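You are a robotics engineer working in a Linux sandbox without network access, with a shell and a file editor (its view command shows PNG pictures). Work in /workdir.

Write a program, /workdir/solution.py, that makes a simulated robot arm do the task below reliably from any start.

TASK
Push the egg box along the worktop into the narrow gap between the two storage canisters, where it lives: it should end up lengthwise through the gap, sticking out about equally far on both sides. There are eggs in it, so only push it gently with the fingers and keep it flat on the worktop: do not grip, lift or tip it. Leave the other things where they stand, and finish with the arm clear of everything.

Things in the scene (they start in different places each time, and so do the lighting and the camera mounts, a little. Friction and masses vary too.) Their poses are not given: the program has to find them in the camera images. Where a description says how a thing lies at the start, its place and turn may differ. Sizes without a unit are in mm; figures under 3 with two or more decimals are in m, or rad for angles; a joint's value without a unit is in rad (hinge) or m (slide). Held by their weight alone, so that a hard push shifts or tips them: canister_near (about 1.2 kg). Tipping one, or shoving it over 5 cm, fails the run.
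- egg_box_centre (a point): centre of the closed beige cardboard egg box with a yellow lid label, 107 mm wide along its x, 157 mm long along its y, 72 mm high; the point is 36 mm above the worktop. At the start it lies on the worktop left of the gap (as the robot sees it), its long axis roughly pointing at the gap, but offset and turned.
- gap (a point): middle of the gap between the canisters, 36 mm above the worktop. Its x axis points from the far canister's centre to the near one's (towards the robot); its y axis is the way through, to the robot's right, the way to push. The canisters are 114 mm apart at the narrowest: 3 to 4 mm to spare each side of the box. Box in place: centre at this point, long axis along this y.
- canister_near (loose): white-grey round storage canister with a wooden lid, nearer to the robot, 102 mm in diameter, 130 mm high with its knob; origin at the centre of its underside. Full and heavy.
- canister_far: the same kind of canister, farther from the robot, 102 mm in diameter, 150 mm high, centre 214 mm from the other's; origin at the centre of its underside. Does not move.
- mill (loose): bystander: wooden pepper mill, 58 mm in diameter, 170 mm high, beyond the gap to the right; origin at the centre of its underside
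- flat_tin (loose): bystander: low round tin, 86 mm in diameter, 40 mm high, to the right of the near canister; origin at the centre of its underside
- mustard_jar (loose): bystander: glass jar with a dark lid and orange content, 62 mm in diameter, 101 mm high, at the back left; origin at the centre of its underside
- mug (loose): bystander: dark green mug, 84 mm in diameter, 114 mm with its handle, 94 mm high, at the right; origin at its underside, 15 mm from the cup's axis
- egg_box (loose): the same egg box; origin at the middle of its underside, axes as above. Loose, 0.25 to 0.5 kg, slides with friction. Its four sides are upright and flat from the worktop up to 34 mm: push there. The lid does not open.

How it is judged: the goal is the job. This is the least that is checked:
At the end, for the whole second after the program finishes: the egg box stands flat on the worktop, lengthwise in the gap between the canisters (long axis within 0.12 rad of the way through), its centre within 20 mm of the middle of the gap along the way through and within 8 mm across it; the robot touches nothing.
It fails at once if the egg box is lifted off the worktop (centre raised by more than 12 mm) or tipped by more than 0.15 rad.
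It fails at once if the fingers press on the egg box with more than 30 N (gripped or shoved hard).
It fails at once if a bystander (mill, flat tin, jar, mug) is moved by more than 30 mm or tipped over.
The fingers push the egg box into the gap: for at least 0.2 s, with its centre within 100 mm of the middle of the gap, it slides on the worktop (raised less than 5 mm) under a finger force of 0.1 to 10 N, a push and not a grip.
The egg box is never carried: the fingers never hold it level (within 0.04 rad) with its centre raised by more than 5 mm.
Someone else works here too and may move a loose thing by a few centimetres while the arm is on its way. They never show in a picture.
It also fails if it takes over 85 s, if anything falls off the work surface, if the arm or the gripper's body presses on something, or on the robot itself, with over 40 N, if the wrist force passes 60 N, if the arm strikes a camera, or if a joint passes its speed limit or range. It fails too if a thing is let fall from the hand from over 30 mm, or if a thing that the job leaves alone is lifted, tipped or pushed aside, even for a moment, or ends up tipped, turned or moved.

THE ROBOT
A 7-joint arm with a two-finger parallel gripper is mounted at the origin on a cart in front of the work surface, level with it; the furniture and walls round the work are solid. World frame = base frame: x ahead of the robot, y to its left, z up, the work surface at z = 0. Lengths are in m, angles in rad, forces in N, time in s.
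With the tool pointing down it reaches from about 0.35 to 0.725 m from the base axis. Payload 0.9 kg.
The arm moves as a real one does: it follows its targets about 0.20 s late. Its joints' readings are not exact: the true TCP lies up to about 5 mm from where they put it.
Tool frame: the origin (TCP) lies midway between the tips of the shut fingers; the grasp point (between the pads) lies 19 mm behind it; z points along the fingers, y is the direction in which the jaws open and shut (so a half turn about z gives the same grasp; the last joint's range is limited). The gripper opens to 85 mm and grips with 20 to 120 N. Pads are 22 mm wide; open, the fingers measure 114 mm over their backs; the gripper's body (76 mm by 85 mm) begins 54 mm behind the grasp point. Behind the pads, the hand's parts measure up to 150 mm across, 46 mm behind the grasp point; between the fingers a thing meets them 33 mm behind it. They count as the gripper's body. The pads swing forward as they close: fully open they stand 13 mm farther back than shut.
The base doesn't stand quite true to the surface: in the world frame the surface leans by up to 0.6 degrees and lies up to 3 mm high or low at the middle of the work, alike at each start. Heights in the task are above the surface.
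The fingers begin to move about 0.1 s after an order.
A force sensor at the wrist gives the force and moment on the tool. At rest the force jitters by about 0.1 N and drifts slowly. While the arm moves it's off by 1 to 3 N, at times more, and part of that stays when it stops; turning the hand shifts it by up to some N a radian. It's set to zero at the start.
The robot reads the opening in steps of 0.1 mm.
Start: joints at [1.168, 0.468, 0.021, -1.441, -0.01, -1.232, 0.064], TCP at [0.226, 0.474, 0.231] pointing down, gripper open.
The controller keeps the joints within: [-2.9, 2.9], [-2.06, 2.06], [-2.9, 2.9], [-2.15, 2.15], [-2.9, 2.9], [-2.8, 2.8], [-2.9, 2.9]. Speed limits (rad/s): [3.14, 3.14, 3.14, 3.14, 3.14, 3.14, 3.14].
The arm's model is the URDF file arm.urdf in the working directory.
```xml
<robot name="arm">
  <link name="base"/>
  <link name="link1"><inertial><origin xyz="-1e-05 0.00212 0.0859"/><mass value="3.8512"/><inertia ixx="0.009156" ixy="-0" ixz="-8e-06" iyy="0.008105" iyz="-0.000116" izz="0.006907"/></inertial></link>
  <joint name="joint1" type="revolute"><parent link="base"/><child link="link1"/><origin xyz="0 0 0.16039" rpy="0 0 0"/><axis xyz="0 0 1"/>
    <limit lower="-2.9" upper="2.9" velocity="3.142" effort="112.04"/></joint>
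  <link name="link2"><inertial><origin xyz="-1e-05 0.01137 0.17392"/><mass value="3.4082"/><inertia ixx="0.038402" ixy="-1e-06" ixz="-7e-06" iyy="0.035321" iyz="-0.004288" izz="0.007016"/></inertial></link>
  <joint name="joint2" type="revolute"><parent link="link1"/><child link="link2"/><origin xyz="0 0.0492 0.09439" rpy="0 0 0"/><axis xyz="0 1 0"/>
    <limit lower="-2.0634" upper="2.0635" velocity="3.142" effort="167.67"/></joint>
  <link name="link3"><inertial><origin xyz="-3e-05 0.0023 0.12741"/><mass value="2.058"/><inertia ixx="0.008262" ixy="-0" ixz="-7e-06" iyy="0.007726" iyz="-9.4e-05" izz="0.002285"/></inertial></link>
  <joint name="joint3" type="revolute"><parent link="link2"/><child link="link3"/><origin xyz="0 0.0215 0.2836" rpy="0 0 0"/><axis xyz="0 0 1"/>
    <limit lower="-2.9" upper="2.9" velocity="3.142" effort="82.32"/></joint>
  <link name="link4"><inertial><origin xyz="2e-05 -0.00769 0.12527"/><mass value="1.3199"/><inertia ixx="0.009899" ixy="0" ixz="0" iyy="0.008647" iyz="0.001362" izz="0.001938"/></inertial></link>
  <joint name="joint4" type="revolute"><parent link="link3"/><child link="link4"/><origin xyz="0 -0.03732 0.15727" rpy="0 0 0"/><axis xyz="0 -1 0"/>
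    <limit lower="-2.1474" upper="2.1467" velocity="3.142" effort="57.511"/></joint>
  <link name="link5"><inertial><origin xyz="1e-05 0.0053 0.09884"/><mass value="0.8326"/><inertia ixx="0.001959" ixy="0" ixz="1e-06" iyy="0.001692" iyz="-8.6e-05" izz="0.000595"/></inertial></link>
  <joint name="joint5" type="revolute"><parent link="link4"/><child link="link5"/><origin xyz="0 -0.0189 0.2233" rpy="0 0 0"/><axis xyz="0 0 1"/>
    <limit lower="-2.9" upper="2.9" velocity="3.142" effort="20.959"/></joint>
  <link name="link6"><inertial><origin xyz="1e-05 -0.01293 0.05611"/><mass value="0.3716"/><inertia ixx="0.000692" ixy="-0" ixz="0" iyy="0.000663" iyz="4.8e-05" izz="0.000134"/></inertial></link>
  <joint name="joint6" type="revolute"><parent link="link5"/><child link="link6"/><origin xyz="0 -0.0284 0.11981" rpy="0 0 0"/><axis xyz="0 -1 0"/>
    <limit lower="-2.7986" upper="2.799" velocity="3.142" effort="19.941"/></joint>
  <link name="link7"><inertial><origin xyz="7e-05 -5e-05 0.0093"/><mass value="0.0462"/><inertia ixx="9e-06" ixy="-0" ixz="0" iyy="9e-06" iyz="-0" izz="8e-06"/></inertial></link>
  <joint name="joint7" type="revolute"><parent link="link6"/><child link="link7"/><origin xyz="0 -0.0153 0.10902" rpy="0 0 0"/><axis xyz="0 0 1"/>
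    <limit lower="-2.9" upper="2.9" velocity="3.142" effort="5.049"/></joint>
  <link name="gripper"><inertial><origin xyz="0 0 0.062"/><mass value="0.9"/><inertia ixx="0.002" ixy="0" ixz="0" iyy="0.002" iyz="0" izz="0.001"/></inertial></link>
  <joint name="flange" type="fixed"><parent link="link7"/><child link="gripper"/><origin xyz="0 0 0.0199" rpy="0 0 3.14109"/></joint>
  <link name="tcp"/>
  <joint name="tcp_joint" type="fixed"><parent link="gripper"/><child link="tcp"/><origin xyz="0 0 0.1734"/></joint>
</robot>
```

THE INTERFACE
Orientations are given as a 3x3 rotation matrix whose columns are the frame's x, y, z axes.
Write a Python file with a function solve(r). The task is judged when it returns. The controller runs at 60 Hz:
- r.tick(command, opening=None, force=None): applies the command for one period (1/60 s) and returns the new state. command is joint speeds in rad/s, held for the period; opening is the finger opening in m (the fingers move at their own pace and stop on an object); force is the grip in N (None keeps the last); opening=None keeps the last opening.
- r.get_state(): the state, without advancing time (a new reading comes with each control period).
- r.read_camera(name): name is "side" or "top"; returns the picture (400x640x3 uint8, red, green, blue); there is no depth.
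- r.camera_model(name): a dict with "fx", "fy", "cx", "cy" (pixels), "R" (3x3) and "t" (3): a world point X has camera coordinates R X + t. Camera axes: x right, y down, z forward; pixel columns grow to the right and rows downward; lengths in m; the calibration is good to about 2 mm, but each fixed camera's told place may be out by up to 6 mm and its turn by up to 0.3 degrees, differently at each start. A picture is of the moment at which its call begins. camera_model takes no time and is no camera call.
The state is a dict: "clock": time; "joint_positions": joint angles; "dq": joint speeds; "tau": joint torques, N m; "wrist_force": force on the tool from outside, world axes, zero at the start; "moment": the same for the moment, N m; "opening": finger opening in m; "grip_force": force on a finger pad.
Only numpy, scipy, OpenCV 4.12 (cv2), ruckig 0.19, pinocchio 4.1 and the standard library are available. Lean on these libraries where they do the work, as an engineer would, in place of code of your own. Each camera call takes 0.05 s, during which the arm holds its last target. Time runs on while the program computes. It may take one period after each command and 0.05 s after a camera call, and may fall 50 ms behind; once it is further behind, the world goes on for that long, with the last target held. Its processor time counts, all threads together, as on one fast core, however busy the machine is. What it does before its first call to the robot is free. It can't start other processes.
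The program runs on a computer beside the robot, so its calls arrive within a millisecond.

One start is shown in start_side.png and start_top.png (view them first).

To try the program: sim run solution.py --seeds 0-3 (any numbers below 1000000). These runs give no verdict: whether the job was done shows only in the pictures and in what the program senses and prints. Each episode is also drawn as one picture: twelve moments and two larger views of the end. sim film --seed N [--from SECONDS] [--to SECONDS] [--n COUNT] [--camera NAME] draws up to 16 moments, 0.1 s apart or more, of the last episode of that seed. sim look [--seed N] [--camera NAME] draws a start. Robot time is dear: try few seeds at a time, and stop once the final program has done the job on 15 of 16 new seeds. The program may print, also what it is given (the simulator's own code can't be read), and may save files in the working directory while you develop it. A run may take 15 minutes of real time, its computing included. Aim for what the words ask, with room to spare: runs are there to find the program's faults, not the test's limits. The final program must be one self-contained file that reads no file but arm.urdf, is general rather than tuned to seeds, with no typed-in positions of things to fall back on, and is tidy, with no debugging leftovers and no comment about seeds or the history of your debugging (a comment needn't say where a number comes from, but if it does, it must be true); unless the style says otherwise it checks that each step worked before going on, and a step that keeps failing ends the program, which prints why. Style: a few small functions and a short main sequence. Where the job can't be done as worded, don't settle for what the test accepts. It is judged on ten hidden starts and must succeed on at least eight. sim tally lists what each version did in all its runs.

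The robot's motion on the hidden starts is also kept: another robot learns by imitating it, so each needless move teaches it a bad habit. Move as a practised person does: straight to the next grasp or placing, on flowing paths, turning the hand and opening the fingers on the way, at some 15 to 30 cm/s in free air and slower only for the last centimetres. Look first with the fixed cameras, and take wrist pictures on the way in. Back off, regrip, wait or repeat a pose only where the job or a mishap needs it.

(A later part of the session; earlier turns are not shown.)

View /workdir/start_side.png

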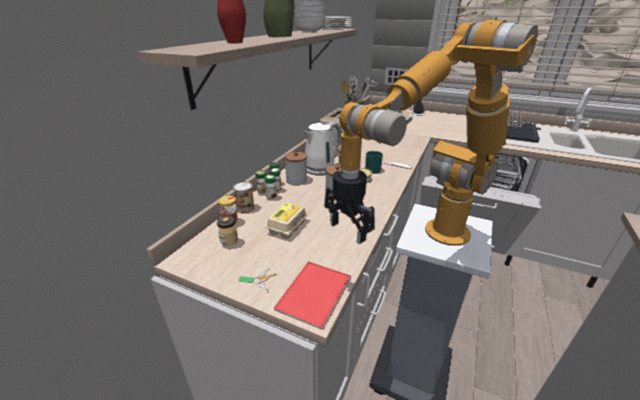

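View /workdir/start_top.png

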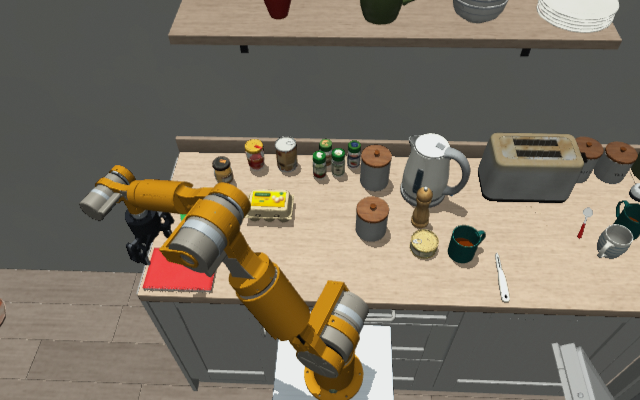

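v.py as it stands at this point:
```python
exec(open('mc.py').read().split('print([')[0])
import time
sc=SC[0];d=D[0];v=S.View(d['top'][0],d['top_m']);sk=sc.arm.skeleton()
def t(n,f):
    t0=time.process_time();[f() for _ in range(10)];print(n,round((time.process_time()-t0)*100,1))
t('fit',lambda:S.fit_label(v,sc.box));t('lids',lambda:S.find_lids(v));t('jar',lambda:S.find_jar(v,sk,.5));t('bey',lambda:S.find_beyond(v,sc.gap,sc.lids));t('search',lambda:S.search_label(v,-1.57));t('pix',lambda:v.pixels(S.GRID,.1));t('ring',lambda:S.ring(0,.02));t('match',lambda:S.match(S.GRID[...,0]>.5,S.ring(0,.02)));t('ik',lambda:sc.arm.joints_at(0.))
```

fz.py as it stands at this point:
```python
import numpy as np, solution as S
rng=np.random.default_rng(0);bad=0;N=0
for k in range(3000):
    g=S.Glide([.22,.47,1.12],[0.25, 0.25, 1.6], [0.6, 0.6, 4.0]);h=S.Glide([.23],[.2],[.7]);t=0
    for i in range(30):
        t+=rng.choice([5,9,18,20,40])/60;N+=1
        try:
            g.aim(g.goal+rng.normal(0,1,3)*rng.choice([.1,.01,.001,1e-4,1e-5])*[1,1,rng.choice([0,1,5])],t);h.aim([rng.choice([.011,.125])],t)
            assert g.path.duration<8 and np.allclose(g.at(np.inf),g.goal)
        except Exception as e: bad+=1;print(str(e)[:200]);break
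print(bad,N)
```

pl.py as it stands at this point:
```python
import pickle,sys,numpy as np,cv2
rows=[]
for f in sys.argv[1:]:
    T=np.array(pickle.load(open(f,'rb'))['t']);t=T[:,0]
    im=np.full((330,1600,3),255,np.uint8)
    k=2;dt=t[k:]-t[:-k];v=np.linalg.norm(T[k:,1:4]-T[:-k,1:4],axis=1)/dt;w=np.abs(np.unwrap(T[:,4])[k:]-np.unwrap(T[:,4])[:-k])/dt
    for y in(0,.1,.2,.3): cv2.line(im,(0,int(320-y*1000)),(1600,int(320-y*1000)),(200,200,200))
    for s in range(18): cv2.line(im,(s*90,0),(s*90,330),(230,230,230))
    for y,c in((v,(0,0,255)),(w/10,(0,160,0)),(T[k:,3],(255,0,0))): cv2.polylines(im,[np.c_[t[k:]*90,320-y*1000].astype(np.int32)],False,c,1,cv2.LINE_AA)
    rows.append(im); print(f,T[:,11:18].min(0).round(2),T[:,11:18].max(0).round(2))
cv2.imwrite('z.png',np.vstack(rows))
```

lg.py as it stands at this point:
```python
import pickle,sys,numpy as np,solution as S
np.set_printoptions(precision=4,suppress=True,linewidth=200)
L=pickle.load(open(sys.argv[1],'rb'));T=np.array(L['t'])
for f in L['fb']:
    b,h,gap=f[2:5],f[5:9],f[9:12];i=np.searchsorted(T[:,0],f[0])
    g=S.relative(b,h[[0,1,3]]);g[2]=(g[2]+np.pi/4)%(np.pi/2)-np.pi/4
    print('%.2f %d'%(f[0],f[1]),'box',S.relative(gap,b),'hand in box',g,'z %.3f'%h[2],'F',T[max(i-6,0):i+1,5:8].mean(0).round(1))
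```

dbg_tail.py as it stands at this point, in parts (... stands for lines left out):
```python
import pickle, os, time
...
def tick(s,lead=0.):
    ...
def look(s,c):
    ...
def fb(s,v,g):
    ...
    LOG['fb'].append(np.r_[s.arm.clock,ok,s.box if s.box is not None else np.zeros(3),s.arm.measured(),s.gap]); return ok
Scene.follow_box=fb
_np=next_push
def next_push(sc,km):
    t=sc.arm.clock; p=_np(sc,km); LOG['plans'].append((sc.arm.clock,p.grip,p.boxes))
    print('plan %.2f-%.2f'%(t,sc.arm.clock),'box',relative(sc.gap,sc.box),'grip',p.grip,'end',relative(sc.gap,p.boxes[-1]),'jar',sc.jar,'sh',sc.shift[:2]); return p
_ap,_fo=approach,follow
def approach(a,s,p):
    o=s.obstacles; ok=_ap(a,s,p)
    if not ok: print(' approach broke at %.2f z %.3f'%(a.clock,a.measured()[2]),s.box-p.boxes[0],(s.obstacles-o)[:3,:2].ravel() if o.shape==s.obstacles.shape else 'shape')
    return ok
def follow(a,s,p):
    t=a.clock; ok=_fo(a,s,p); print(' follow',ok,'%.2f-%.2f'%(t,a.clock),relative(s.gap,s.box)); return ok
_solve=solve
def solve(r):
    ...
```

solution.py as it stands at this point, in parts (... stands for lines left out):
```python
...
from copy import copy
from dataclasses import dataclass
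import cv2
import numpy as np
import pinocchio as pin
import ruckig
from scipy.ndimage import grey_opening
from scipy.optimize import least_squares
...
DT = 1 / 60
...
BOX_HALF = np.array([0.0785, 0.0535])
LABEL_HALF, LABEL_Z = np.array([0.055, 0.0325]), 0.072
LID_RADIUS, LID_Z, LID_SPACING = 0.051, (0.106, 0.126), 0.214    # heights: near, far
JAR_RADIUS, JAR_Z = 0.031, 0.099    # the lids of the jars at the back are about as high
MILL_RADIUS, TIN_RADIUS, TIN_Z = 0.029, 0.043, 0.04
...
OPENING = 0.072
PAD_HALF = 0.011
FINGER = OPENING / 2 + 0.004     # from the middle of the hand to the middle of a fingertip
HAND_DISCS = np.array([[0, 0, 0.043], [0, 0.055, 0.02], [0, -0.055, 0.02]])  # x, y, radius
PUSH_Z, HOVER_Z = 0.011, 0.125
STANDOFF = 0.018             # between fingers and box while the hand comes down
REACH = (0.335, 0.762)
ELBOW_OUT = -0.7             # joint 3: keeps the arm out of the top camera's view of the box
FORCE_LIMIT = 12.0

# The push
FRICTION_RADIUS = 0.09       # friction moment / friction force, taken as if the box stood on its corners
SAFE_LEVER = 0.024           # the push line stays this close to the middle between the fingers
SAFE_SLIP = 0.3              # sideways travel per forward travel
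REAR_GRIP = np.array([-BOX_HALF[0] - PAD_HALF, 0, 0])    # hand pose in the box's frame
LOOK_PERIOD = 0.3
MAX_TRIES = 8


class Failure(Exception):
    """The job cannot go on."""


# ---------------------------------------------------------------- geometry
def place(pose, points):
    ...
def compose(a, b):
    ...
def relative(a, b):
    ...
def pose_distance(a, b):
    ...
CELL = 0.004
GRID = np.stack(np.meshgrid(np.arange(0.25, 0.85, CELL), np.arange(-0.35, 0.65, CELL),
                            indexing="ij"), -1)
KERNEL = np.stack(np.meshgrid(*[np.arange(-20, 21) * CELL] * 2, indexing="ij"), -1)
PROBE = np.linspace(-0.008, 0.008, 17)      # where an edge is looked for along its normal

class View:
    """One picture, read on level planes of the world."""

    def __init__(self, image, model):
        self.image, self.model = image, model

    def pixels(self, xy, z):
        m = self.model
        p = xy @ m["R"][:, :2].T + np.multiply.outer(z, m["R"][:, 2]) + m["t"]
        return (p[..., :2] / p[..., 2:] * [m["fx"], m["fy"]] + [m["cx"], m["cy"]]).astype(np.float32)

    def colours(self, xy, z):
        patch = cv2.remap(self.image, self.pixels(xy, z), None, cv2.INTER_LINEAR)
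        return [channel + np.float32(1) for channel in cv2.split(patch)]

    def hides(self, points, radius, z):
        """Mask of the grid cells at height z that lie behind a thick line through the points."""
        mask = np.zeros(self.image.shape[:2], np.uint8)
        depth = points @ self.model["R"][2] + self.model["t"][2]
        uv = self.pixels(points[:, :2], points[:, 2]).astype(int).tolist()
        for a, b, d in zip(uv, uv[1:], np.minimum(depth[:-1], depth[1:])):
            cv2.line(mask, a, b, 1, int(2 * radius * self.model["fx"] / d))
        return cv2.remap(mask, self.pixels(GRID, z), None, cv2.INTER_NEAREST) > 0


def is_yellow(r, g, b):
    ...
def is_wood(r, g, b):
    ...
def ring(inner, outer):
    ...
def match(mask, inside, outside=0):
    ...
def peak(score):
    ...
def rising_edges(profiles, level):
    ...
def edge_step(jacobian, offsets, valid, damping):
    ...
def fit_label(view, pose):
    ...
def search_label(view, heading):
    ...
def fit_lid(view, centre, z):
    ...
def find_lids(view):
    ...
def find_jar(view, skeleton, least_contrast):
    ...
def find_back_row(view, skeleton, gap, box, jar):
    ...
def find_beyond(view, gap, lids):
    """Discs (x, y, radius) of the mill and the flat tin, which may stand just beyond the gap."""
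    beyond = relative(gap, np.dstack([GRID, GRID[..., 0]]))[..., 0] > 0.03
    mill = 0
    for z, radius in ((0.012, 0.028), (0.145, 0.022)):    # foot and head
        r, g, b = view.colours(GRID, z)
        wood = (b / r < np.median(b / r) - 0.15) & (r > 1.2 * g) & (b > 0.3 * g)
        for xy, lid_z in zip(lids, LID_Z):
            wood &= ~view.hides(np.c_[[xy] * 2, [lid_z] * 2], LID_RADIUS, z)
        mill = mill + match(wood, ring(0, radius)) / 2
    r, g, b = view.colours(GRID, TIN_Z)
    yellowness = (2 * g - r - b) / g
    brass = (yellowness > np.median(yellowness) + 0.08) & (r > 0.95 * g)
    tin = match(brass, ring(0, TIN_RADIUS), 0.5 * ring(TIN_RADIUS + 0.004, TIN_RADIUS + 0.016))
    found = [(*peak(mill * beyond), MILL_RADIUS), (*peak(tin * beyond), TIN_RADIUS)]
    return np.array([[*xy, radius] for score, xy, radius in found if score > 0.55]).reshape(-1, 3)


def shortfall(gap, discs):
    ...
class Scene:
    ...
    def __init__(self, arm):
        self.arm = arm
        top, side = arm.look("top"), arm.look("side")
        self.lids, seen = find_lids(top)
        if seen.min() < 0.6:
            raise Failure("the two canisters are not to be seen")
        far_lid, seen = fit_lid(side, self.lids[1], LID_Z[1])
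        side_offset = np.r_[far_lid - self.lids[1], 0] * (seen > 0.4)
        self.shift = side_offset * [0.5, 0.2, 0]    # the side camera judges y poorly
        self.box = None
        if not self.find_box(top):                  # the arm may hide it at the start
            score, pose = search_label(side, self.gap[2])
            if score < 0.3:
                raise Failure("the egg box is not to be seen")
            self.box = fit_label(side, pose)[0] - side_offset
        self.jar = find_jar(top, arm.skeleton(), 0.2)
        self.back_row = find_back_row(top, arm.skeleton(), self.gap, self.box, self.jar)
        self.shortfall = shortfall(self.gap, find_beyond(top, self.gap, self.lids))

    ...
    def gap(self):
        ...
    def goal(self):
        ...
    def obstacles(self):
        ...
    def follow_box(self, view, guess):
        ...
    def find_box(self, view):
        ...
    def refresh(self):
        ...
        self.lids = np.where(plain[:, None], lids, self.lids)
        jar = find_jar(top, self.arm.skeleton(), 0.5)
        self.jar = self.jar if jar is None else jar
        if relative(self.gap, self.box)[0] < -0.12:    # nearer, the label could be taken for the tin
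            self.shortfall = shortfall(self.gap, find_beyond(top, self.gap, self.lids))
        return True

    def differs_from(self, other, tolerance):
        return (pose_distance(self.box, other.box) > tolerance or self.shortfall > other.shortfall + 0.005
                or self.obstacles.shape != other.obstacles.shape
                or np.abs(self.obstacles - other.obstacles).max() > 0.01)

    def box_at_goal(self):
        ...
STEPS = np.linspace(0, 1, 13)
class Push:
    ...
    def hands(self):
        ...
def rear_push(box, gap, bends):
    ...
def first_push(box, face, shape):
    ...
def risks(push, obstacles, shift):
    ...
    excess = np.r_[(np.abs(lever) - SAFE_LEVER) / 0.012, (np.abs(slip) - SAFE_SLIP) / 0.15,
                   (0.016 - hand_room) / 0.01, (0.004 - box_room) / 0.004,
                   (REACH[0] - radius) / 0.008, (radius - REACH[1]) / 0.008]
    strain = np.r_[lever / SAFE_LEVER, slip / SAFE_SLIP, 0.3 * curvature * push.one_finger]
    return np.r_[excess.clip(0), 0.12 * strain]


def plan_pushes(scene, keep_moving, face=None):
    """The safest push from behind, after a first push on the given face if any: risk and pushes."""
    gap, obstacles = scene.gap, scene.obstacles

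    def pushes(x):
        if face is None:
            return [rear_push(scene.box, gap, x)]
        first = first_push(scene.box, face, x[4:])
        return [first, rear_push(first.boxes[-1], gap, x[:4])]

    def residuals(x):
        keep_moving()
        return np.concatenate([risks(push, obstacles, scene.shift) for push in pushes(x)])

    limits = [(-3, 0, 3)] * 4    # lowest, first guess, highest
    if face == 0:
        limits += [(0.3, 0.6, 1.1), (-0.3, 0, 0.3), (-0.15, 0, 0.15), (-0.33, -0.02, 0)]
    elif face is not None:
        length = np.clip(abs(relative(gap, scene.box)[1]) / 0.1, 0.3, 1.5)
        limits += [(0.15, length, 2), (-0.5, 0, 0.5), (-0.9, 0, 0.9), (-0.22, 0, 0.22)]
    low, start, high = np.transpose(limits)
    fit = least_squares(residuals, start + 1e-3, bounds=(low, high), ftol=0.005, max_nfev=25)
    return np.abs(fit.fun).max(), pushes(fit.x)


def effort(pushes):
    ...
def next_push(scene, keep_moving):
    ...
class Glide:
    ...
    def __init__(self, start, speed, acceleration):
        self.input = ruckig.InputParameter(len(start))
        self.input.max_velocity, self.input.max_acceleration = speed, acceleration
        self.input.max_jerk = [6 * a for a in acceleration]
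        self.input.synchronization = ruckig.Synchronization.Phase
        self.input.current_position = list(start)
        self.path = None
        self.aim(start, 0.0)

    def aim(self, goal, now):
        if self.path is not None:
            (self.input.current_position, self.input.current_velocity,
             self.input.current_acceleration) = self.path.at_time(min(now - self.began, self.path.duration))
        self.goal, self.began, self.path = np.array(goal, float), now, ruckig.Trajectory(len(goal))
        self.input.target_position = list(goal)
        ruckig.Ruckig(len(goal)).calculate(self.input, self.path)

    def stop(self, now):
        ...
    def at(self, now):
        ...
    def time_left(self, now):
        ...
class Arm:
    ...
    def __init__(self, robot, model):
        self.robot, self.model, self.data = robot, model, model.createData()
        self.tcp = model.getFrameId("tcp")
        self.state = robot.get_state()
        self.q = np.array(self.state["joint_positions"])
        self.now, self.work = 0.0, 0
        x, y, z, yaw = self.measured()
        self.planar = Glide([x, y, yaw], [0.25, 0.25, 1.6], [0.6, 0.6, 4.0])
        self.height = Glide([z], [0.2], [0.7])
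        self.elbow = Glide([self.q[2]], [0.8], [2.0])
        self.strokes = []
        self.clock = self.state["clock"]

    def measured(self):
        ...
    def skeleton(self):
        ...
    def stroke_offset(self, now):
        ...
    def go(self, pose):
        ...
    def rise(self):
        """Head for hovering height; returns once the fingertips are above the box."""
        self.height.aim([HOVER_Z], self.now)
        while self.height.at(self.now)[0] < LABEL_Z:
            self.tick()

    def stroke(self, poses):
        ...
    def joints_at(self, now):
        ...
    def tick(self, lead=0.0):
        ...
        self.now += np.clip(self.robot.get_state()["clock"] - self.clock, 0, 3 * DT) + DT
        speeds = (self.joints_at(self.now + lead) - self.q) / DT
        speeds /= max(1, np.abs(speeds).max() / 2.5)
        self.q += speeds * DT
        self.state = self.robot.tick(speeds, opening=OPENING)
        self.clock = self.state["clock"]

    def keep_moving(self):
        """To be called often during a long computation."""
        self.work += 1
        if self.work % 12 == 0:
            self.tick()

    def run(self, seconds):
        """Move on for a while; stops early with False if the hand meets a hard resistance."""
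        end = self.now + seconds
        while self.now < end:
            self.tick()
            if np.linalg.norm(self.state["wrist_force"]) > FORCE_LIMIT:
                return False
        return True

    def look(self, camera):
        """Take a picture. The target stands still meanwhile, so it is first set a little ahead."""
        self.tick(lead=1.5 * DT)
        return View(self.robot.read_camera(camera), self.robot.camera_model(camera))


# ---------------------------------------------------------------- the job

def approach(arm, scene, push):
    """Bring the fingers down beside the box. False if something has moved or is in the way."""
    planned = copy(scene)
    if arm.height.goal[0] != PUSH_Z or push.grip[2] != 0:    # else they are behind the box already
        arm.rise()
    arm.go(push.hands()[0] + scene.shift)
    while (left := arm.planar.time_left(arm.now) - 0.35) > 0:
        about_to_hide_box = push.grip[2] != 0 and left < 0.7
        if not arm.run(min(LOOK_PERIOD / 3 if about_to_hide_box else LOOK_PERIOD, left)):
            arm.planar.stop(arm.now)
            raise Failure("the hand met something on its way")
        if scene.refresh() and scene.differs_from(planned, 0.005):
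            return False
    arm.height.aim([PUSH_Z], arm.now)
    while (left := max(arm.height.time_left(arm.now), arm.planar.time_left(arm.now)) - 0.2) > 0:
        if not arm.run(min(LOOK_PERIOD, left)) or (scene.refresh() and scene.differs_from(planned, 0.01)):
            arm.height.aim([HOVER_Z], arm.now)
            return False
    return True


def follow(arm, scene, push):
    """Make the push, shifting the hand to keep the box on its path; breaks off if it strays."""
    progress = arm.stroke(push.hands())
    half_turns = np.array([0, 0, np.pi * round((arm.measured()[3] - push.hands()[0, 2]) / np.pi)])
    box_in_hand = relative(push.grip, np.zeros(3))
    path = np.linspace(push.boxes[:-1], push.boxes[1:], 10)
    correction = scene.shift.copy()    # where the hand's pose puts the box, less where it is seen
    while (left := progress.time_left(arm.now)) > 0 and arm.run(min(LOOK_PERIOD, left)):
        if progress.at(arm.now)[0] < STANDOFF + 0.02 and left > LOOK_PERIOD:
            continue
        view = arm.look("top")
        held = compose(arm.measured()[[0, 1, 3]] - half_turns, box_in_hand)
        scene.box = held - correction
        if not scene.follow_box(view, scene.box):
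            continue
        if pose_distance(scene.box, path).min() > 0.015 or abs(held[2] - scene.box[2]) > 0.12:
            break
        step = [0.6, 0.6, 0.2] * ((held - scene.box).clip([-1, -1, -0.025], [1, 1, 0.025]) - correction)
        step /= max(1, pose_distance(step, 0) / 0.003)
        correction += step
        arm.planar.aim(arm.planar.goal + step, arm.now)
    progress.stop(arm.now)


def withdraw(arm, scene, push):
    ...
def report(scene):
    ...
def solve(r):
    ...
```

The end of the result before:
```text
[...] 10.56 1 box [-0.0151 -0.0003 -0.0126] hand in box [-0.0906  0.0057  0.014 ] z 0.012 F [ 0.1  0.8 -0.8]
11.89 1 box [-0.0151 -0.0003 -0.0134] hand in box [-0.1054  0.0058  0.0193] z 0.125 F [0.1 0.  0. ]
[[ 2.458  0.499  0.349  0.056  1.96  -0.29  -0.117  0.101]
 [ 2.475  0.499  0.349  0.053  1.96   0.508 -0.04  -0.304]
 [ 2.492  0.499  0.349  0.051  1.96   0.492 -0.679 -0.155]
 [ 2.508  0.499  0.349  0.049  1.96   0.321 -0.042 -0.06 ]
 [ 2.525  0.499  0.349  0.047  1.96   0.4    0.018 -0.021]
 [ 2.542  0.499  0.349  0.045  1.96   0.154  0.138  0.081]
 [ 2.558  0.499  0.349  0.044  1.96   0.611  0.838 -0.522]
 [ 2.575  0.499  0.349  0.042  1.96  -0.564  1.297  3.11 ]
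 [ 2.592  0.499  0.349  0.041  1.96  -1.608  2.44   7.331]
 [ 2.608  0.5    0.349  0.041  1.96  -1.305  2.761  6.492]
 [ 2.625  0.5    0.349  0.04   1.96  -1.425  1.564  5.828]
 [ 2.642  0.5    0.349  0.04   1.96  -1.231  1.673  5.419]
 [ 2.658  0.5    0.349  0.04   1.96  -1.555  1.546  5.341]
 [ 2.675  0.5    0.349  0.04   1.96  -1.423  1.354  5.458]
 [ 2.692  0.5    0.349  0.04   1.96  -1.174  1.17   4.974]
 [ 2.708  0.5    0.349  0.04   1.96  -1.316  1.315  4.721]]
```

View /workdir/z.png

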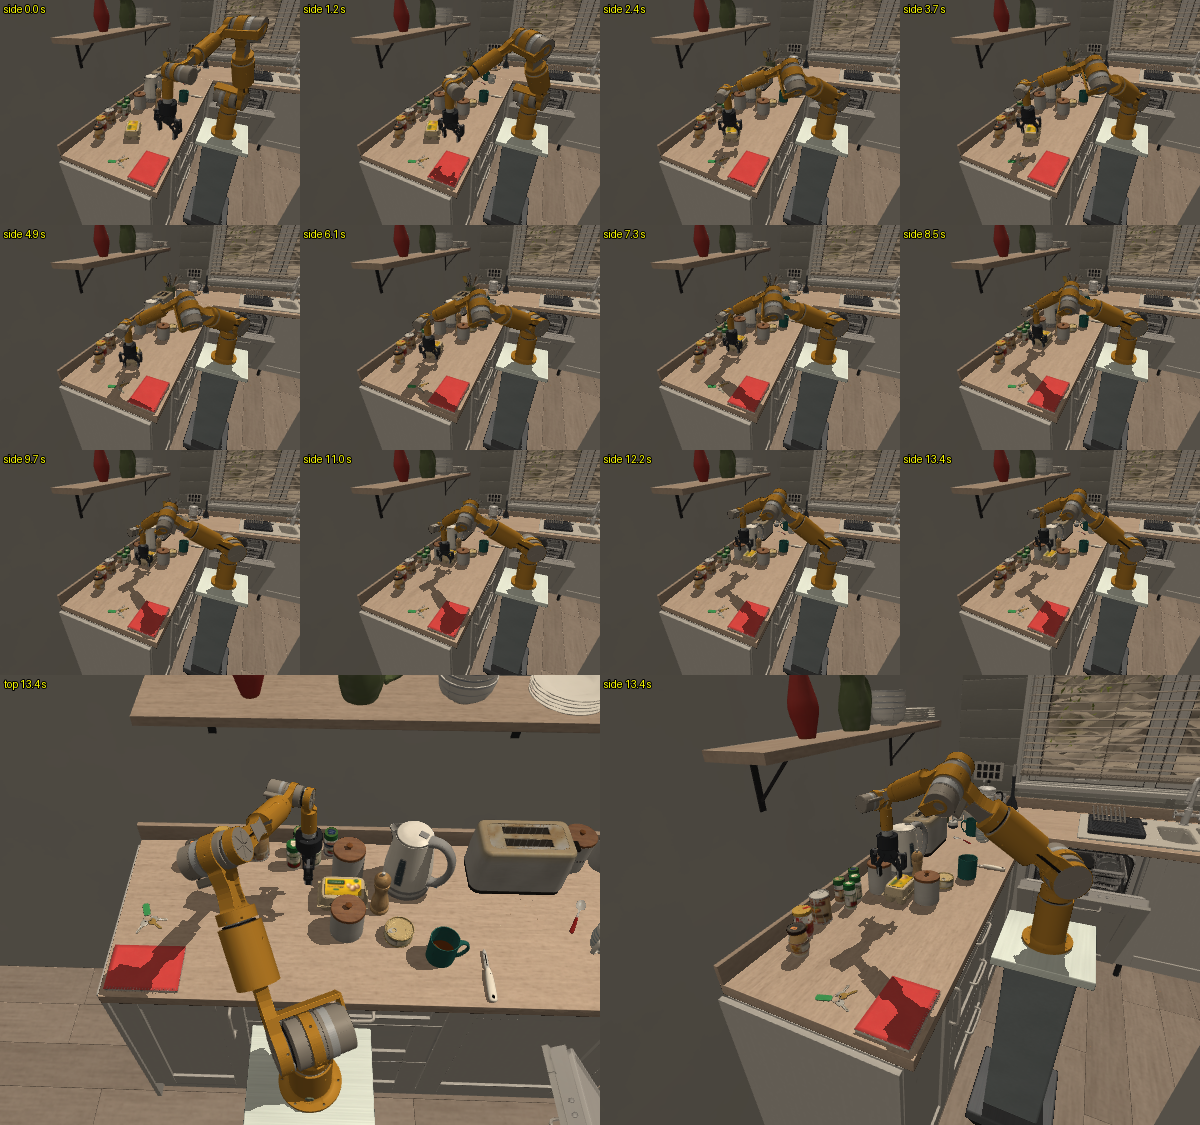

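```bash
cd /workdir; python - <<'E'
s=open('solution.py').read()
def rep(a,b):
    global s
    assert a in s,a
    s=s.replace(a,b)
def block(a,b,new):
    global s
    i=s.index(a);j=s.index(b) if b else len(s)
    s=s[:i]+new+s[j:]
block("    def pixels(self","    def colours",'''    def pixels(self, xy, z):
        m = self.model
        intrinsics = np.array([[m["fx"], 0, m["cx"]], [0, m["fy"], m["cy"]], [0, 0, 1]])
        homography = intrinsics @ np.c_[m["R"][:, :2], m["R"][:, 2] * z + m["t"]]
        return cv2.perspectiveTransform(xy.astype(np.float32), homography)

''')
rep("uv = self.pixels(points[:, :2], points[:, 2]).astype(int).tolist()","uv = [self.pixels(p[None, None, :2], p[2])[0, 0].astype(int).tolist() for p in points]")
rep("beyond = relative(gap, np.dstack([GRID, GRID[..., 0]]))[..., 0] > 0.03","beyond = (GRID - gap[:2]) @ [np.cos(gap[2]), np.sin(gap[2])] > 0.03")
rep("""        self.input.max_velocity, self.input.max_acceleration = speed, acceleration
        self.input.max_jerk = [6 * a for a in acceleration]
""","""        self.input.max_velocity, self.acceleration = speed, np.array(acceleration)
""")
rep("def aim(self, goal, now):","def aim(self, goal, now, haste=1):")
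rep("        self.input.target_position = list(goal)\n","""        self.input.target_position = list(goal)
        self.input.max_acceleration = list(haste * self.acceleration)
        self.input.max_jerk = list(6 * haste ** 2 * self.acceleration)
""")
rep("""        self.height.aim([HOVER_Z], self.now)
        while""","""        if self.height.goal[0] != HOVER_Z:
            self.height.aim([HOVER_Z], self.now)
        while""")
rep("""arm.planar.time_left(arm.now) - 0.35) > 0:
        about_to_hide_box = push.grip[2] != 0 and left < 0.7
        if not arm.run(min(LOOK_PERIOD / 3 if about_to_hide_box else LOOK_PERIOD, left)):""","""arm.planar.time_left(arm.now) - 0.2) > 0:
        if not arm.run(min(LOOK_PERIOD if left > 0.9 else QUICK_LOOK_PERIOD, left)):""")
rep("""        if not arm.run(min(LOOK_PERIOD, left)) or (scene.refresh() and scene.differs_from(planned, 0.01)):
            arm.height.aim([HOVER_Z], arm.now)""","""        free = arm.run(min(QUICK_LOOK_PERIOD, left))
        if not free or (scene.refresh() and scene.differs_from(planned, 0.01)):
            arm.height.aim([HOVER_Z], arm.now, haste=3)""")
rep("LOOK_PERIOD = 0.3\n","LOOK_PERIOD = 0.3\nQUICK_LOOK_PERIOD = 0.1      # while the hand closes in, when a moved box must be noticed at once\n")
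open('solution.py','w').write(s)
E
OMP_NUM_THREADS=1 python v.py; python fz.py | tail -1; OMP_NUM_THREADS=1 python mc.py | sed -n '1p;$p' | sed 's/np.float64//g'; cat solution.py dbg_tail.py > dbg.py; sim run dbg.py --seeds 206,205 | grep -v drawn; python pl.py $(ls -t logs/*|head -2)
```

View /workdir/z.png

```text
fit 3.8
lids 14.2
jar 9.9
bey 11.8
search 25.0
pix 0.4
ring 0.1
match 1.5
ik 0.4
0 90000
[(0.0), (0.0), (0.0), (0.0), (0.0), (0.0), (0.0), (0.0), (0.0), (0.0), (0.0), (0.0), (0.0), (0.0), (0.0), (0.0), (0.0), (0.0), (0.0), (0.0), (0.0), (0.0), (0.0), (0.0), (0.0), (0.0), (0.0), (0.0), (0.0), (0.0), (0.0), (0.0), (0.0), (0.0), (0.0), (0.0), (0.028), (0.0), (0.0), (0.0), (0.0), (0.036)]
Counter({'R': 206, 'sR': 105, 'nR': 21, 'fR': 6, '!': 5, 'nfR': 2, 'fnnsR': 1, 'nnnns!': 1, 'nnR': 1, 'snn!': 1})
seed 206: ran (12.62 s, 0.07 s of it while the program computed)
  peaks (forces smoothed over 0.04 s; joint_speed as a share of its limit): {'wrist_N': 2.01, 'joint_speed': 0.51}; upsets: ['egg_box was moved 22 mm at 1.8 s']
  printed:
    plan 0.08-0.29 box [-0.3508 -0.0385  0.413 ] grip [-0.0895  0.      0.    ] end [-0.0145  0.      0.    ] jar [0.698 0.382] sh [ 0.0054 -0.0006]
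     approach broke at 1.79 z 0.126 [-0.0079  0.022   0.0103] [-0.     -0.      0.      0.0001  0.      0.    ]
    plan 1.86-1.99 box [-0.3726 -0.047   0.4231] grip [-0.0895  0.      0.    ] end [-0.0145 -0.      0.    ] jar [0.698 0.382] sh [ 0.0054 -0.0006]
     follow None 3.24-9.64 [-0.0159 -0.0004 -0.0113]
    Not done: something stands in the box's place, so it is left 15 mm short.
    min clearance [0.0023 0.0036]
    final [-0.0148 -0.0003 -0.0109] lids moved [ 0.0002  0.0002 -0.      0.    ]
    logs/0.4514.pkl
seed 205: ran (14.88 s)
  peaks (forces smoothed over 0.04 s; joint_speed as a share of its limit): {'wrist_N': 1.99, 'joint_speed': 0.45}; upsets: ['egg_box was moved 21 mm at 2.0 s']
  printed:
    plan 0.08-0.47 box [-0.1989 -0.026  -0.4709] grip [ 0.0197 -0.0645  1.5708] end [-0.1836  0.0222 -0.3185] jar None sh [-0.0026  0.0042]
     approach broke at 0.78 z 0.228 [-0.0039  0.0097  0.0461] [ 0.     -0.      0.0001  0.      0.      0.    ]
    plan 0.85-1.28 box [-0.2084 -0.0305 -0.4215] grip [ 0.0185 -0.0645  1.5708] end [-0.1951  0.0185 -0.3002] jar None sh [-0.0026  0.0042]
     approach broke at 1.62 z 0.128 [ 0.0001  0.     -0.0003] shape
    plan 1.68-2.12 box [-0.2085 -0.0303 -0.4248] grip [ 0.0184 -0.0645  1.5708] end [-0.1949  0.0189 -0.3028] jar [0.71  0.406] sh [-0.0026  0.0042]
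     follow None 3.20-5.00 [-0.1954  0.0184 -0.3051]
    plan 5.18-5.32 box [-0.1954  0.0184 -0.3051] grip [-0.0895  0.      0.    ] end [0. 0. 0.] jar [0.71  0.406] sh [-0.0026  0.0042]
     follow None 7.97-11.90 [-0.0014 -0.0007  0.0012]
    The box is in the gap: -0.4 mm along, -0.8 mm across, -0.004 rad.
    min clearance [0.0035 0.005 ]
    final [-0.0004 -0.0008 -0.0068] lids moved [-0.0001 -0.      0.0001  0.0001]
    logs/0.4351.pkl
2 run
logs/0.4351.pkl [ 0.37  0.47 -0.7  -1.74 -0.01 -1.3  -2.03] [ 1.19  1.16  0.02 -1.01  0.79 -0.8   0.37]
logs/0.4514.pkl [ 0.39  0.47 -0.7  -1.48 -0.01 -1.26 -1.99] [ 1.17  1.14  0.02 -1.09  0.74 -1.    0.06]
```

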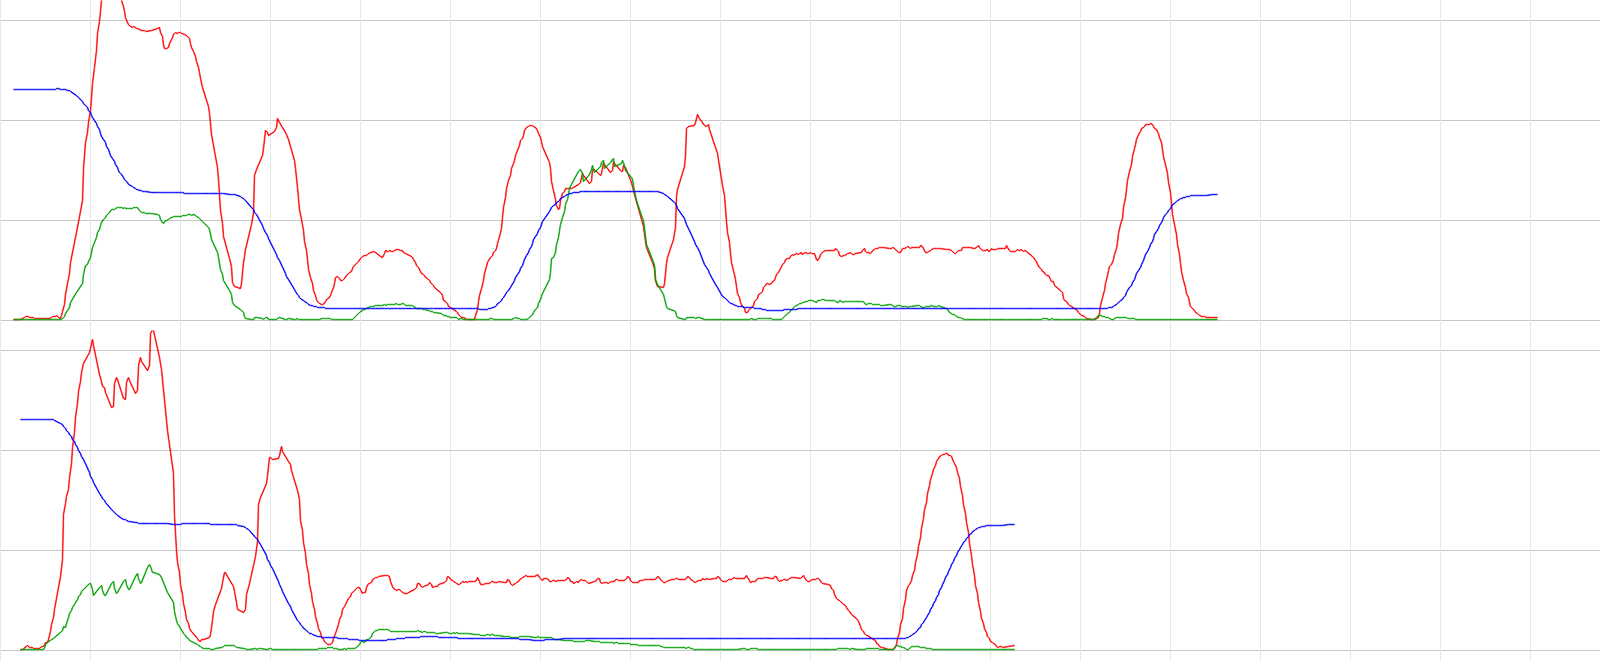

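```bash
cd /workdir; python lg.py logs/0.4351.pkl | sed -n 5,34p | cut -c1-110; python - <<'E'
import pickle,cv2,numpy as np,solution as S
L=pickle.load(open('logs/0.4351.pkl','rb'));I=[i for i in L['img'] if i[1]=='top']
cv2.imwrite('z.png',np.hstack([cv2.resize(i[2][120:280,180:400,::-1],None,fx=2.8,fy=2.8) for i in (I[0],I[4],I[6])]));print(I[4][0],I[6][0])
pk=S.peak
def peak(s): a=pk(s);print(a);return a
S.peak=peak
for i in I[:6]: S.find_jar(S.View(i[2],i[3]),i[5],.2)
E
python - <<'E'
s=open('/workdir/solution.py').read()
def rep(a,b):
    global s
    assert a in s,a
    s=s.replace(a,b)
def block(a,b,new):
    global s
    i=s.index(a);j=s.index(b) if b else len(s)
    s=s[:i]+new+s[j:]
block("    def keep_moving(self)","    def run(self","")
rep("self.now, self.work = 0.0, 0","self.now = 0.0")
rep("        self.arm = arm\n","        self.arm, self.calls = arm, 0\n")
rep("    def differs_from",'''    def keep_up(self):
        """To be called often while planning: the arm moves on, and if it travels the box is watched."""
        self.calls += 1
        if self.calls % 72 == 0 and self.arm.planar.time_left(self.arm.now) > 0:
            self.refresh()
        elif self.calls % 12 == 0:
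            self.arm.tick()

    def differs_from''')
s=s.replace("keep_moving","keep_up")
block("def approach","def follow(",'''def approach(arm, scene, planned, push):
    """Bring the hand over the start of the push. False if the scene is no longer as planned."""
    if arm.height.goal[0] != PUSH_Z or push.grip[2] != 0:    # else it is behind the box already
        arm.rise()
    arm.go(push.hands()[0] + scene.shift)
    while not scene.differs_from(planned, 0.005):
        left = arm.planar.time_left(arm.now) - 0.2
        if left <= 0:
            return True
        if not arm.run(min(LOOK_PERIOD if left > 0.9 else QUICK_LOOK_PERIOD, left)):
            arm.planar.stop(arm.now)
            raise Failure("the hand met something on its way")
        scene.refresh()
    return False


def descend(arm, scene, planned):
    """Lower the fingers beside the box. False, and up again, if something moves or is in the way."""
    arm.height.aim([PUSH_Z], arm.now)
    while (left := max(arm.height.time_left(arm.now), arm.planar.time_left(arm.now)) - 0.2) > 0:
        free = arm.run(min(QUICK_LOOK_PERIOD, left))
        if not free or (scene.refresh() and scene.differs_from(planned, 0.01)):
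            arm.height.aim([HOVER_Z], arm.now, haste=3)
            return False
    return True


''')
rep("""            push = next_push(scene, arm.keep_up)
            if approach(arm, scene, push):""","""            planned = copy(scene)
            push = next_push(planned, scene.keep_up)
            if approach(arm, scene, planned, push) and descend(arm, scene, planned):""")
rep("MAX_TRIES = 8","MAX_TRIES = 10")
open('/workdir/solution.py','w').write(s)
s=open('/workdir/dbg_tail.py').read()
rep("def approach(a,s,p):\n    o=s.obstacles; ok=_ap(a,s,p)","def approach(a,s,pl,p):\n    o=pl.obstacles; ok=_ap(a,s,pl,p)")
open('/workdir/dbg_tail.py','w').write(s)
E
```

View /workdir/z.png

```text
2.25 0 box [-0.2085 -0.0303 -0.4248] hand in box [-0.0003 -0.128   0.2019] z 0.126 F [-0.8 -0.9 -0.1]
2.35 0 box [-0.2085 -0.0303 -0.4248] hand in box [ 0.0081 -0.1096  0.1137] z 0.126 F [-0.1 -1.  -0.1]
2.48 0 box [-0.2085 -0.0303 -0.4248] hand in box [ 0.0141 -0.0946  0.0405] z 0.126 F [-0.1 -1.   0.6]
2.60 0 box [-0.2085 -0.0303 -0.4248] hand in box [ 0.0152 -0.0893  0.0143] z 0.125 F [-0.2 -0.5  0.5]
2.73 0 box [-0.2085 -0.0303 -0.4248] hand in box [ 0.0142 -0.0876  0.0049] z 0.119 F [-1.  -0.3  0.4]
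2.85 0 box [-0.2085 -0.0303 -0.4248] hand in box [ 0.013  -0.086   0.0038] z 0.105 F [-0.5 -0.1  0.2]
2.98 0 box [-0.2085 -0.0303 -0.4248] hand in box [ 0.0138 -0.0864  0.0023] z 0.082 F [-0.5 -0.3  0. ]
3.10 0 box [-0.2085 -0.0303 -0.4248] hand in box [ 0.0137 -0.0864  0.0018] z 0.059 F [-0.6 -0.2  0. ]
3.20 0 box [-0.2085 -0.0303 -0.4248] hand in box [ 0.014  -0.0865  0.0016] z 0.041 F [-0.9 -0.2 -0.1]
4.17 0 box [-0.206  -0.0204 -0.4012] hand in box [ 0.0158 -0.0687  0.    ] z 0.011 F [-0.9 -0.5  0. ]
4.50 0 box [-0.1998  0.0002 -0.35  ] hand in box [ 0.0156 -0.0686  0.    ] z 0.011 F [-1.9  0.3  0.6]
4.83 0 box [-0.1961  0.0153 -0.3129] hand in box [ 0.0155 -0.0684  0.    ] z 0.011 F [-1.4  0.2  0.2]
5.00 0 box [-0.1954  0.0184 -0.3051] hand in box [ 0.0154 -0.0684  0.    ] z 0.011 F [-1.7 -0.1 -0.1]
5.18 0 box [-0.1954  0.0184 -0.3051] hand in box [ 0.0155 -0.0676  0.0024] z 0.011 F [-1.7 -0.1 -0.4]
6.03 0 box [-0.1954  0.0184 -0.3051] hand in box [ 0.0147 -0.0812  0.0256] z 0.098 F [-0.9 -0.6  0.7]
6.37 0 box [-0.1954  0.0184 -0.3051] hand in box [-0.0096 -0.066   0.3242] z 0.127 F [-0.9 -0.7  0.7]
6.48 0 box [-0.1954  0.0184 -0.3051] hand in box [-0.0236 -0.0577  0.4959] z 0.128 F [-1.  -0.5  0.5]
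6.60 0 box [-0.1954  0.0184 -0.3051] hand in box [-0.038  -0.0497  0.6702] z 0.128 F [-1.  -0.2  0.1]
6.72 0 box [-0.1954  0.0184 -0.3051] hand in box [-0.0528 -0.0406 -0.7185] z 0.129 F [-0.4  0.  -0.1]
6.83 0 box [-0.1954  0.0184 -0.3051] hand in box [-0.0679 -0.0314 -0.5333] z 0.129 F [-0.  -0.3 -0.6]
6.95 0 box [-0.1954  0.0184 -0.3051] hand in box [-0.0827 -0.0222 -0.3507] z 0.129 F [-0.3 -0.7 -0.6]
7.07 0 box [-0.1954  0.0184 -0.3051] hand in box [-0.0955 -0.0143 -0.1942] z 0.129 F [-0.6 -0.6 -0.4]
7.18 0 box [-0.1954  0.0184 -0.3051] hand in box [-0.1043 -0.009  -0.0863] z 0.129 F [ 0.1 -0.5 -0.2]
7.30 0 box [-0.1954  0.0184 -0.3051] hand in box [-0.1088 -0.0062 -0.0293] z 0.128 F [ 0.  -0.2 -0.1]
7.42 0 box [-0.1954  0.0184 -0.3051] hand in box [-0.1106 -0.0058 -0.0072] z 0.123 F [-0.2  0.   0.2]
7.53 0 box [-0.1954  0.0184 -0.3051] hand in box [-0.1126 -0.0034  0.0011] z 0.112 F [ 0.5 -0.1  0.3]
7.65 0 box [-0.1954  0.0184 -0.3051] hand in box [-0.1112 -0.0027  0.0001] z 0.092 F [0.8 0.3 0.5]
7.77 0 box [-0.1954  0.0184 -0.3051] hand in box [-0.1097 -0.0023 -0.0022] z 0.069 F [ 0.5  0.3 -0.1]
7.88 0 box [-0.1954  0.0184 -0.3051] hand in box [-0.1096 -0.0025 -0.0022] z 0.046 F [ 0.4  0.1 -0.1]
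7.97 0 box [-0.1954  0.0184 -0.3051] hand in box [-0.1097 -0.0029 -0.0017] z 0.032 F [ 0.4 -0.1  0.3]
1.6833 2.35
(np.float32(0.17694473), array([ 0.482, -0.138]))
(np.float32(0.17664146), array([ 0.482, -0.138]))
(np.float32(0.17724371), array([ 0.482, -0.138]))
(np.float32(0.7201698), array([0.71 , 0.406]))
(np.float32(0.143888), array([ 0.578, -0.258]))
(np.float32(0.10235071), array([ 0.574, -0.258]))
```

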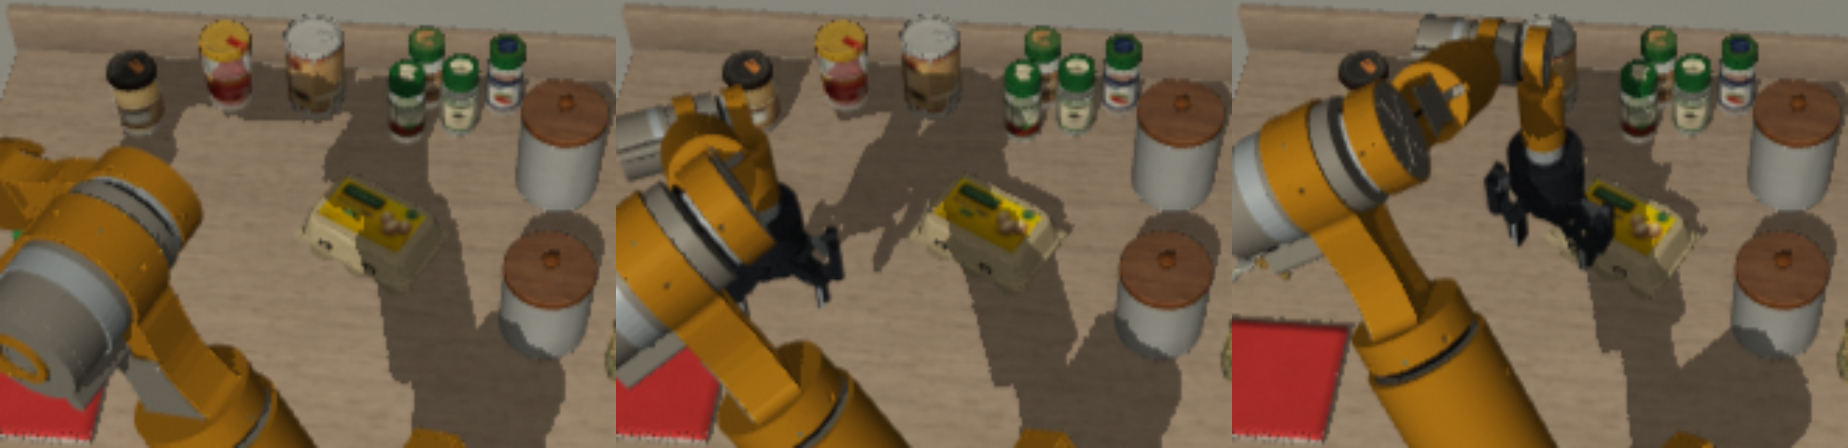

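```bash
cd /workdir; python - <<'E'
import pickle,cv2,numpy as np,solution as S
np.set_printoptions(precision=3,suppress=True,linewidth=200)
L=pickle.load(open('logs/0.4351.pkl','rb'));I=[i for i in L['img'] if i[1]=='top']
T=[]
for i in I:
    v=S.View(i[2],i[3]);sc,p=S.search_label(v,-1.57);f,seen=S.fit_label(v,p)
    r,g,b=v.colours(S.place(f,np.random.uniform(-.9,.9,(400,2))*S.LABEL_HALF)[None],.072);m=b<.4*g
    print('%.2f %.2f %.2f'%(i[0],sc,seen),f,np.percentile((g/r)[m],[5,25,50,90]) if m.any() else 0)
    if 6.9<i[0]<9.3 and len(T)<8: T.append(cv2.resize(i[2][170:260,260:380,::-1],None,fx=4,fy=4))
cv2.imwrite('z.png',np.vstack([np.hstack(T[:4]),np.hstack(T[4:8])]))
v=S.View(I[0][2],I[0][3]);c=np.array([.71,.406])+np.random.uniform(-.008,.008,(1,50,2))
for z in(.04,.05,.099): r,g,b=v.colours(c,z);print(z,np.percentile(r/g,[10,50,90]),np.percentile(b/g,[10,50,90]),np.percentile(r,[10,50,90]))
r,g,b=v.colours(S.GRID,.099);print(np.median(g));m=(b<.3*g)&(S.GRID[...,0]<.5)&(S.GRID[...,1]>.3);print('arm',np.percentile((g/r)[m],[50,90,99]))
a=np.linspace(0,6.28,40);r,g,b=v.colours(np.array([.71,.406])+.024*np.c_[np.cos(a),np.sin(a)][None],.099);print(np.percentile(r/g,[10,50,90]),np.percentile(b/g,[10,50,90]))
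E
```

View /workdir/z.png

```text
0.02 0.42 0.73 [ 0.523  0.096 -2.051] [0.747 0.766 0.776 0.864]
0.78 0.42 0.71 [ 0.523  0.096 -2.053] [0.742 0.764 0.774 0.938]
0.85 0.41 0.64 [ 0.523  0.096 -2.049] [0.741 0.765 0.775 0.915]
1.62 0.40 0.66 [ 0.523  0.096 -2.054] [0.74  0.763 0.771 0.887]
1.68 0.42 0.74 [ 0.523  0.096 -2.053] [0.741 0.761 0.773 0.902]
2.25 0.38 0.64 [ 0.521  0.075 -2.041] [0.738 0.763 0.774 0.923]
2.35 0.33 0.47 [ 0.521  0.075 -2.046] [0.743 0.763 0.788 1.052]
2.48 0.33 0.44 [ 0.521  0.075 -2.051] [0.74  0.774 0.819 0.945]
2.60 0.30 0.43 [ 0.52   0.074 -2.043] [0.723 0.765 0.797 0.934]
2.73 0.32 0.46 [ 0.521  0.075 -2.048] [0.747 0.768 0.794 0.906]
2.85 0.32 0.46 [ 0.521  0.074 -2.054] [0.728 0.767 0.819 1.008]
2.98 0.33 0.53 [ 0.521  0.073 -2.071] [0.738 0.76  0.795 0.932]
3.10 0.36 0.49 [ 0.521  0.073 -2.064] [0.736 0.763 0.777 0.924]
3.20 0.35 0.51 [ 0.521  0.074 -2.056] [0.747 0.765 0.775 0.942]
4.17 0.28 0.00 [ 0.508  0.046 -2.061] [0.735 0.762 0.794 0.921]
4.50 0.24 0.00 [ 0.528  0.028 -2.114] [0.735 0.78  0.825 0.891]
4.83 0.22 0.00 [ 0.56   0.047 -2.14 ] [0.728 0.764 0.829 0.925]
5.00 0.24 0.23 [ 0.569  0.06  -1.92 ] [0.648 0.737 0.796 0.903]
5.18 0.23 0.30 [ 0.56   0.063 -1.922] [0.695 0.773 0.818 0.904]
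6.03 0.21 0.40 [ 0.559  0.064 -1.943] [0.756 0.77  0.783 0.903]
6.37 0.40 0.54 [ 0.559  0.065 -1.934] [0.75  0.763 0.776 0.886]
6.48 0.42 0.63 [ 0.559  0.065 -1.921] [0.745 0.766 0.777 0.935]
6.60 0.44 0.67 [ 0.559  0.065 -1.912] [0.748 0.765 0.776 0.923]
6.72 0.47 0.59 [ 0.558  0.065 -1.904] [0.747 0.766 0.777 0.946]
6.83 0.48 0.71 [ 0.558  0.065 -1.91 ] [0.741 0.767 0.776 0.95 ]
6.95 0.47 0.70 [ 0.559  0.065 -1.913] [0.747 0.767 0.777 0.979]
7.07 0.46 0.67 [ 0.558  0.065 -1.908] [0.744 0.768 0.778 0.938]
7.18 0.48 0.73 [ 0.559  0.065 -1.913] [0.743 0.769 0.78  0.982]
7.30 0.49 0.69 [ 0.558  0.065 -1.908] [0.756 0.772 0.782 0.971]
7.42 0.47 0.76 [ 0.559  0.065 -1.914] [0.752 0.767 0.776 0.927]
7.53 0.50 0.67 [ 0.558  0.065 -1.906] [0.75  0.77  0.78  0.932]
7.65 0.48 0.67 [ 0.558  0.065 -1.905] [0.746 0.77  0.78  0.958]
7.77 0.50 0.70 [ 0.559  0.065 -1.912] [0.745 0.771 0.78  0.95 ]
7.88 0.50 0.76 [ 0.559  0.065 -1.91 ] [0.745 0.774 0.783 0.992]
7.97 0.51 0.74 [ 0.559  0.065 -1.912] [0.743 0.77  0.781 0.911]
9.18 0.51 0.81 [ 0.558  0.057 -1.858] [0.748 0.773 0.78  0.905]
9.50 0.50 0.76 [ 0.557  0.038 -1.78 ] [0.747 0.77  0.78  0.97 ]
9.82 0.49 0.73 [ 0.554  0.016 -1.718] [0.738 0.773 0.781 0.913]
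10.13 0.51 0.81 [ 0.551 -0.006 -1.68 ] [0.75  0.771 0.781 0.915]
10.45 0.47 0.76 [ 0.547 -0.027 -1.635] [0.752 0.771 0.78  0.917]
10.77 0.47 0.71 [ 0.545 -0.049 -1.622] [0.744 0.767 0.779 0.881]
11.08 0.45 0.67 [ 0.543 -0.071 -1.629] [0.74  0.766 0.778 0.918]
11.40 0.42 0.66 [ 0.542 -0.093 -1.639] [0.741 0.768 0.779 0.912]
11.72 0.41 0.60 [ 0.541 -0.109 -1.624] [0.74  0.765 0.776 0.957]
11.90 0.43 0.64 [ 0.541 -0.112 -1.626] [0.747 0.767 0.779 0.961]
12.07 0.45 0.59 [ 0.541 -0.113 -1.627] [0.734 0.763 0.779 0.922]
13.40 0.44 0.63 [ 0.541 -0.113 -1.63 ] [0.75  0.767 0.777 0.92 ]
13.47 0.44 0.63 [ 0.541 -0.113 -1.63 ] [0.743 0.766 0.778 0.945]
0.04 [1.2   1.211 1.219] [0.619 0.631 0.646] [127.8 138.5 146.1]
0.05 [1.207 1.216 1.229] [0.609 0.627 0.643] [115.6 141.  148.1]
0.099 [1.121 1.6   1.709] [0.509 0.585 0.833] [26.8 69.  96. ]
112.0
arm [0.653 0.662 0.681]
[1.04  1.077 1.15 ] [0.833 0.857 0.905]
```

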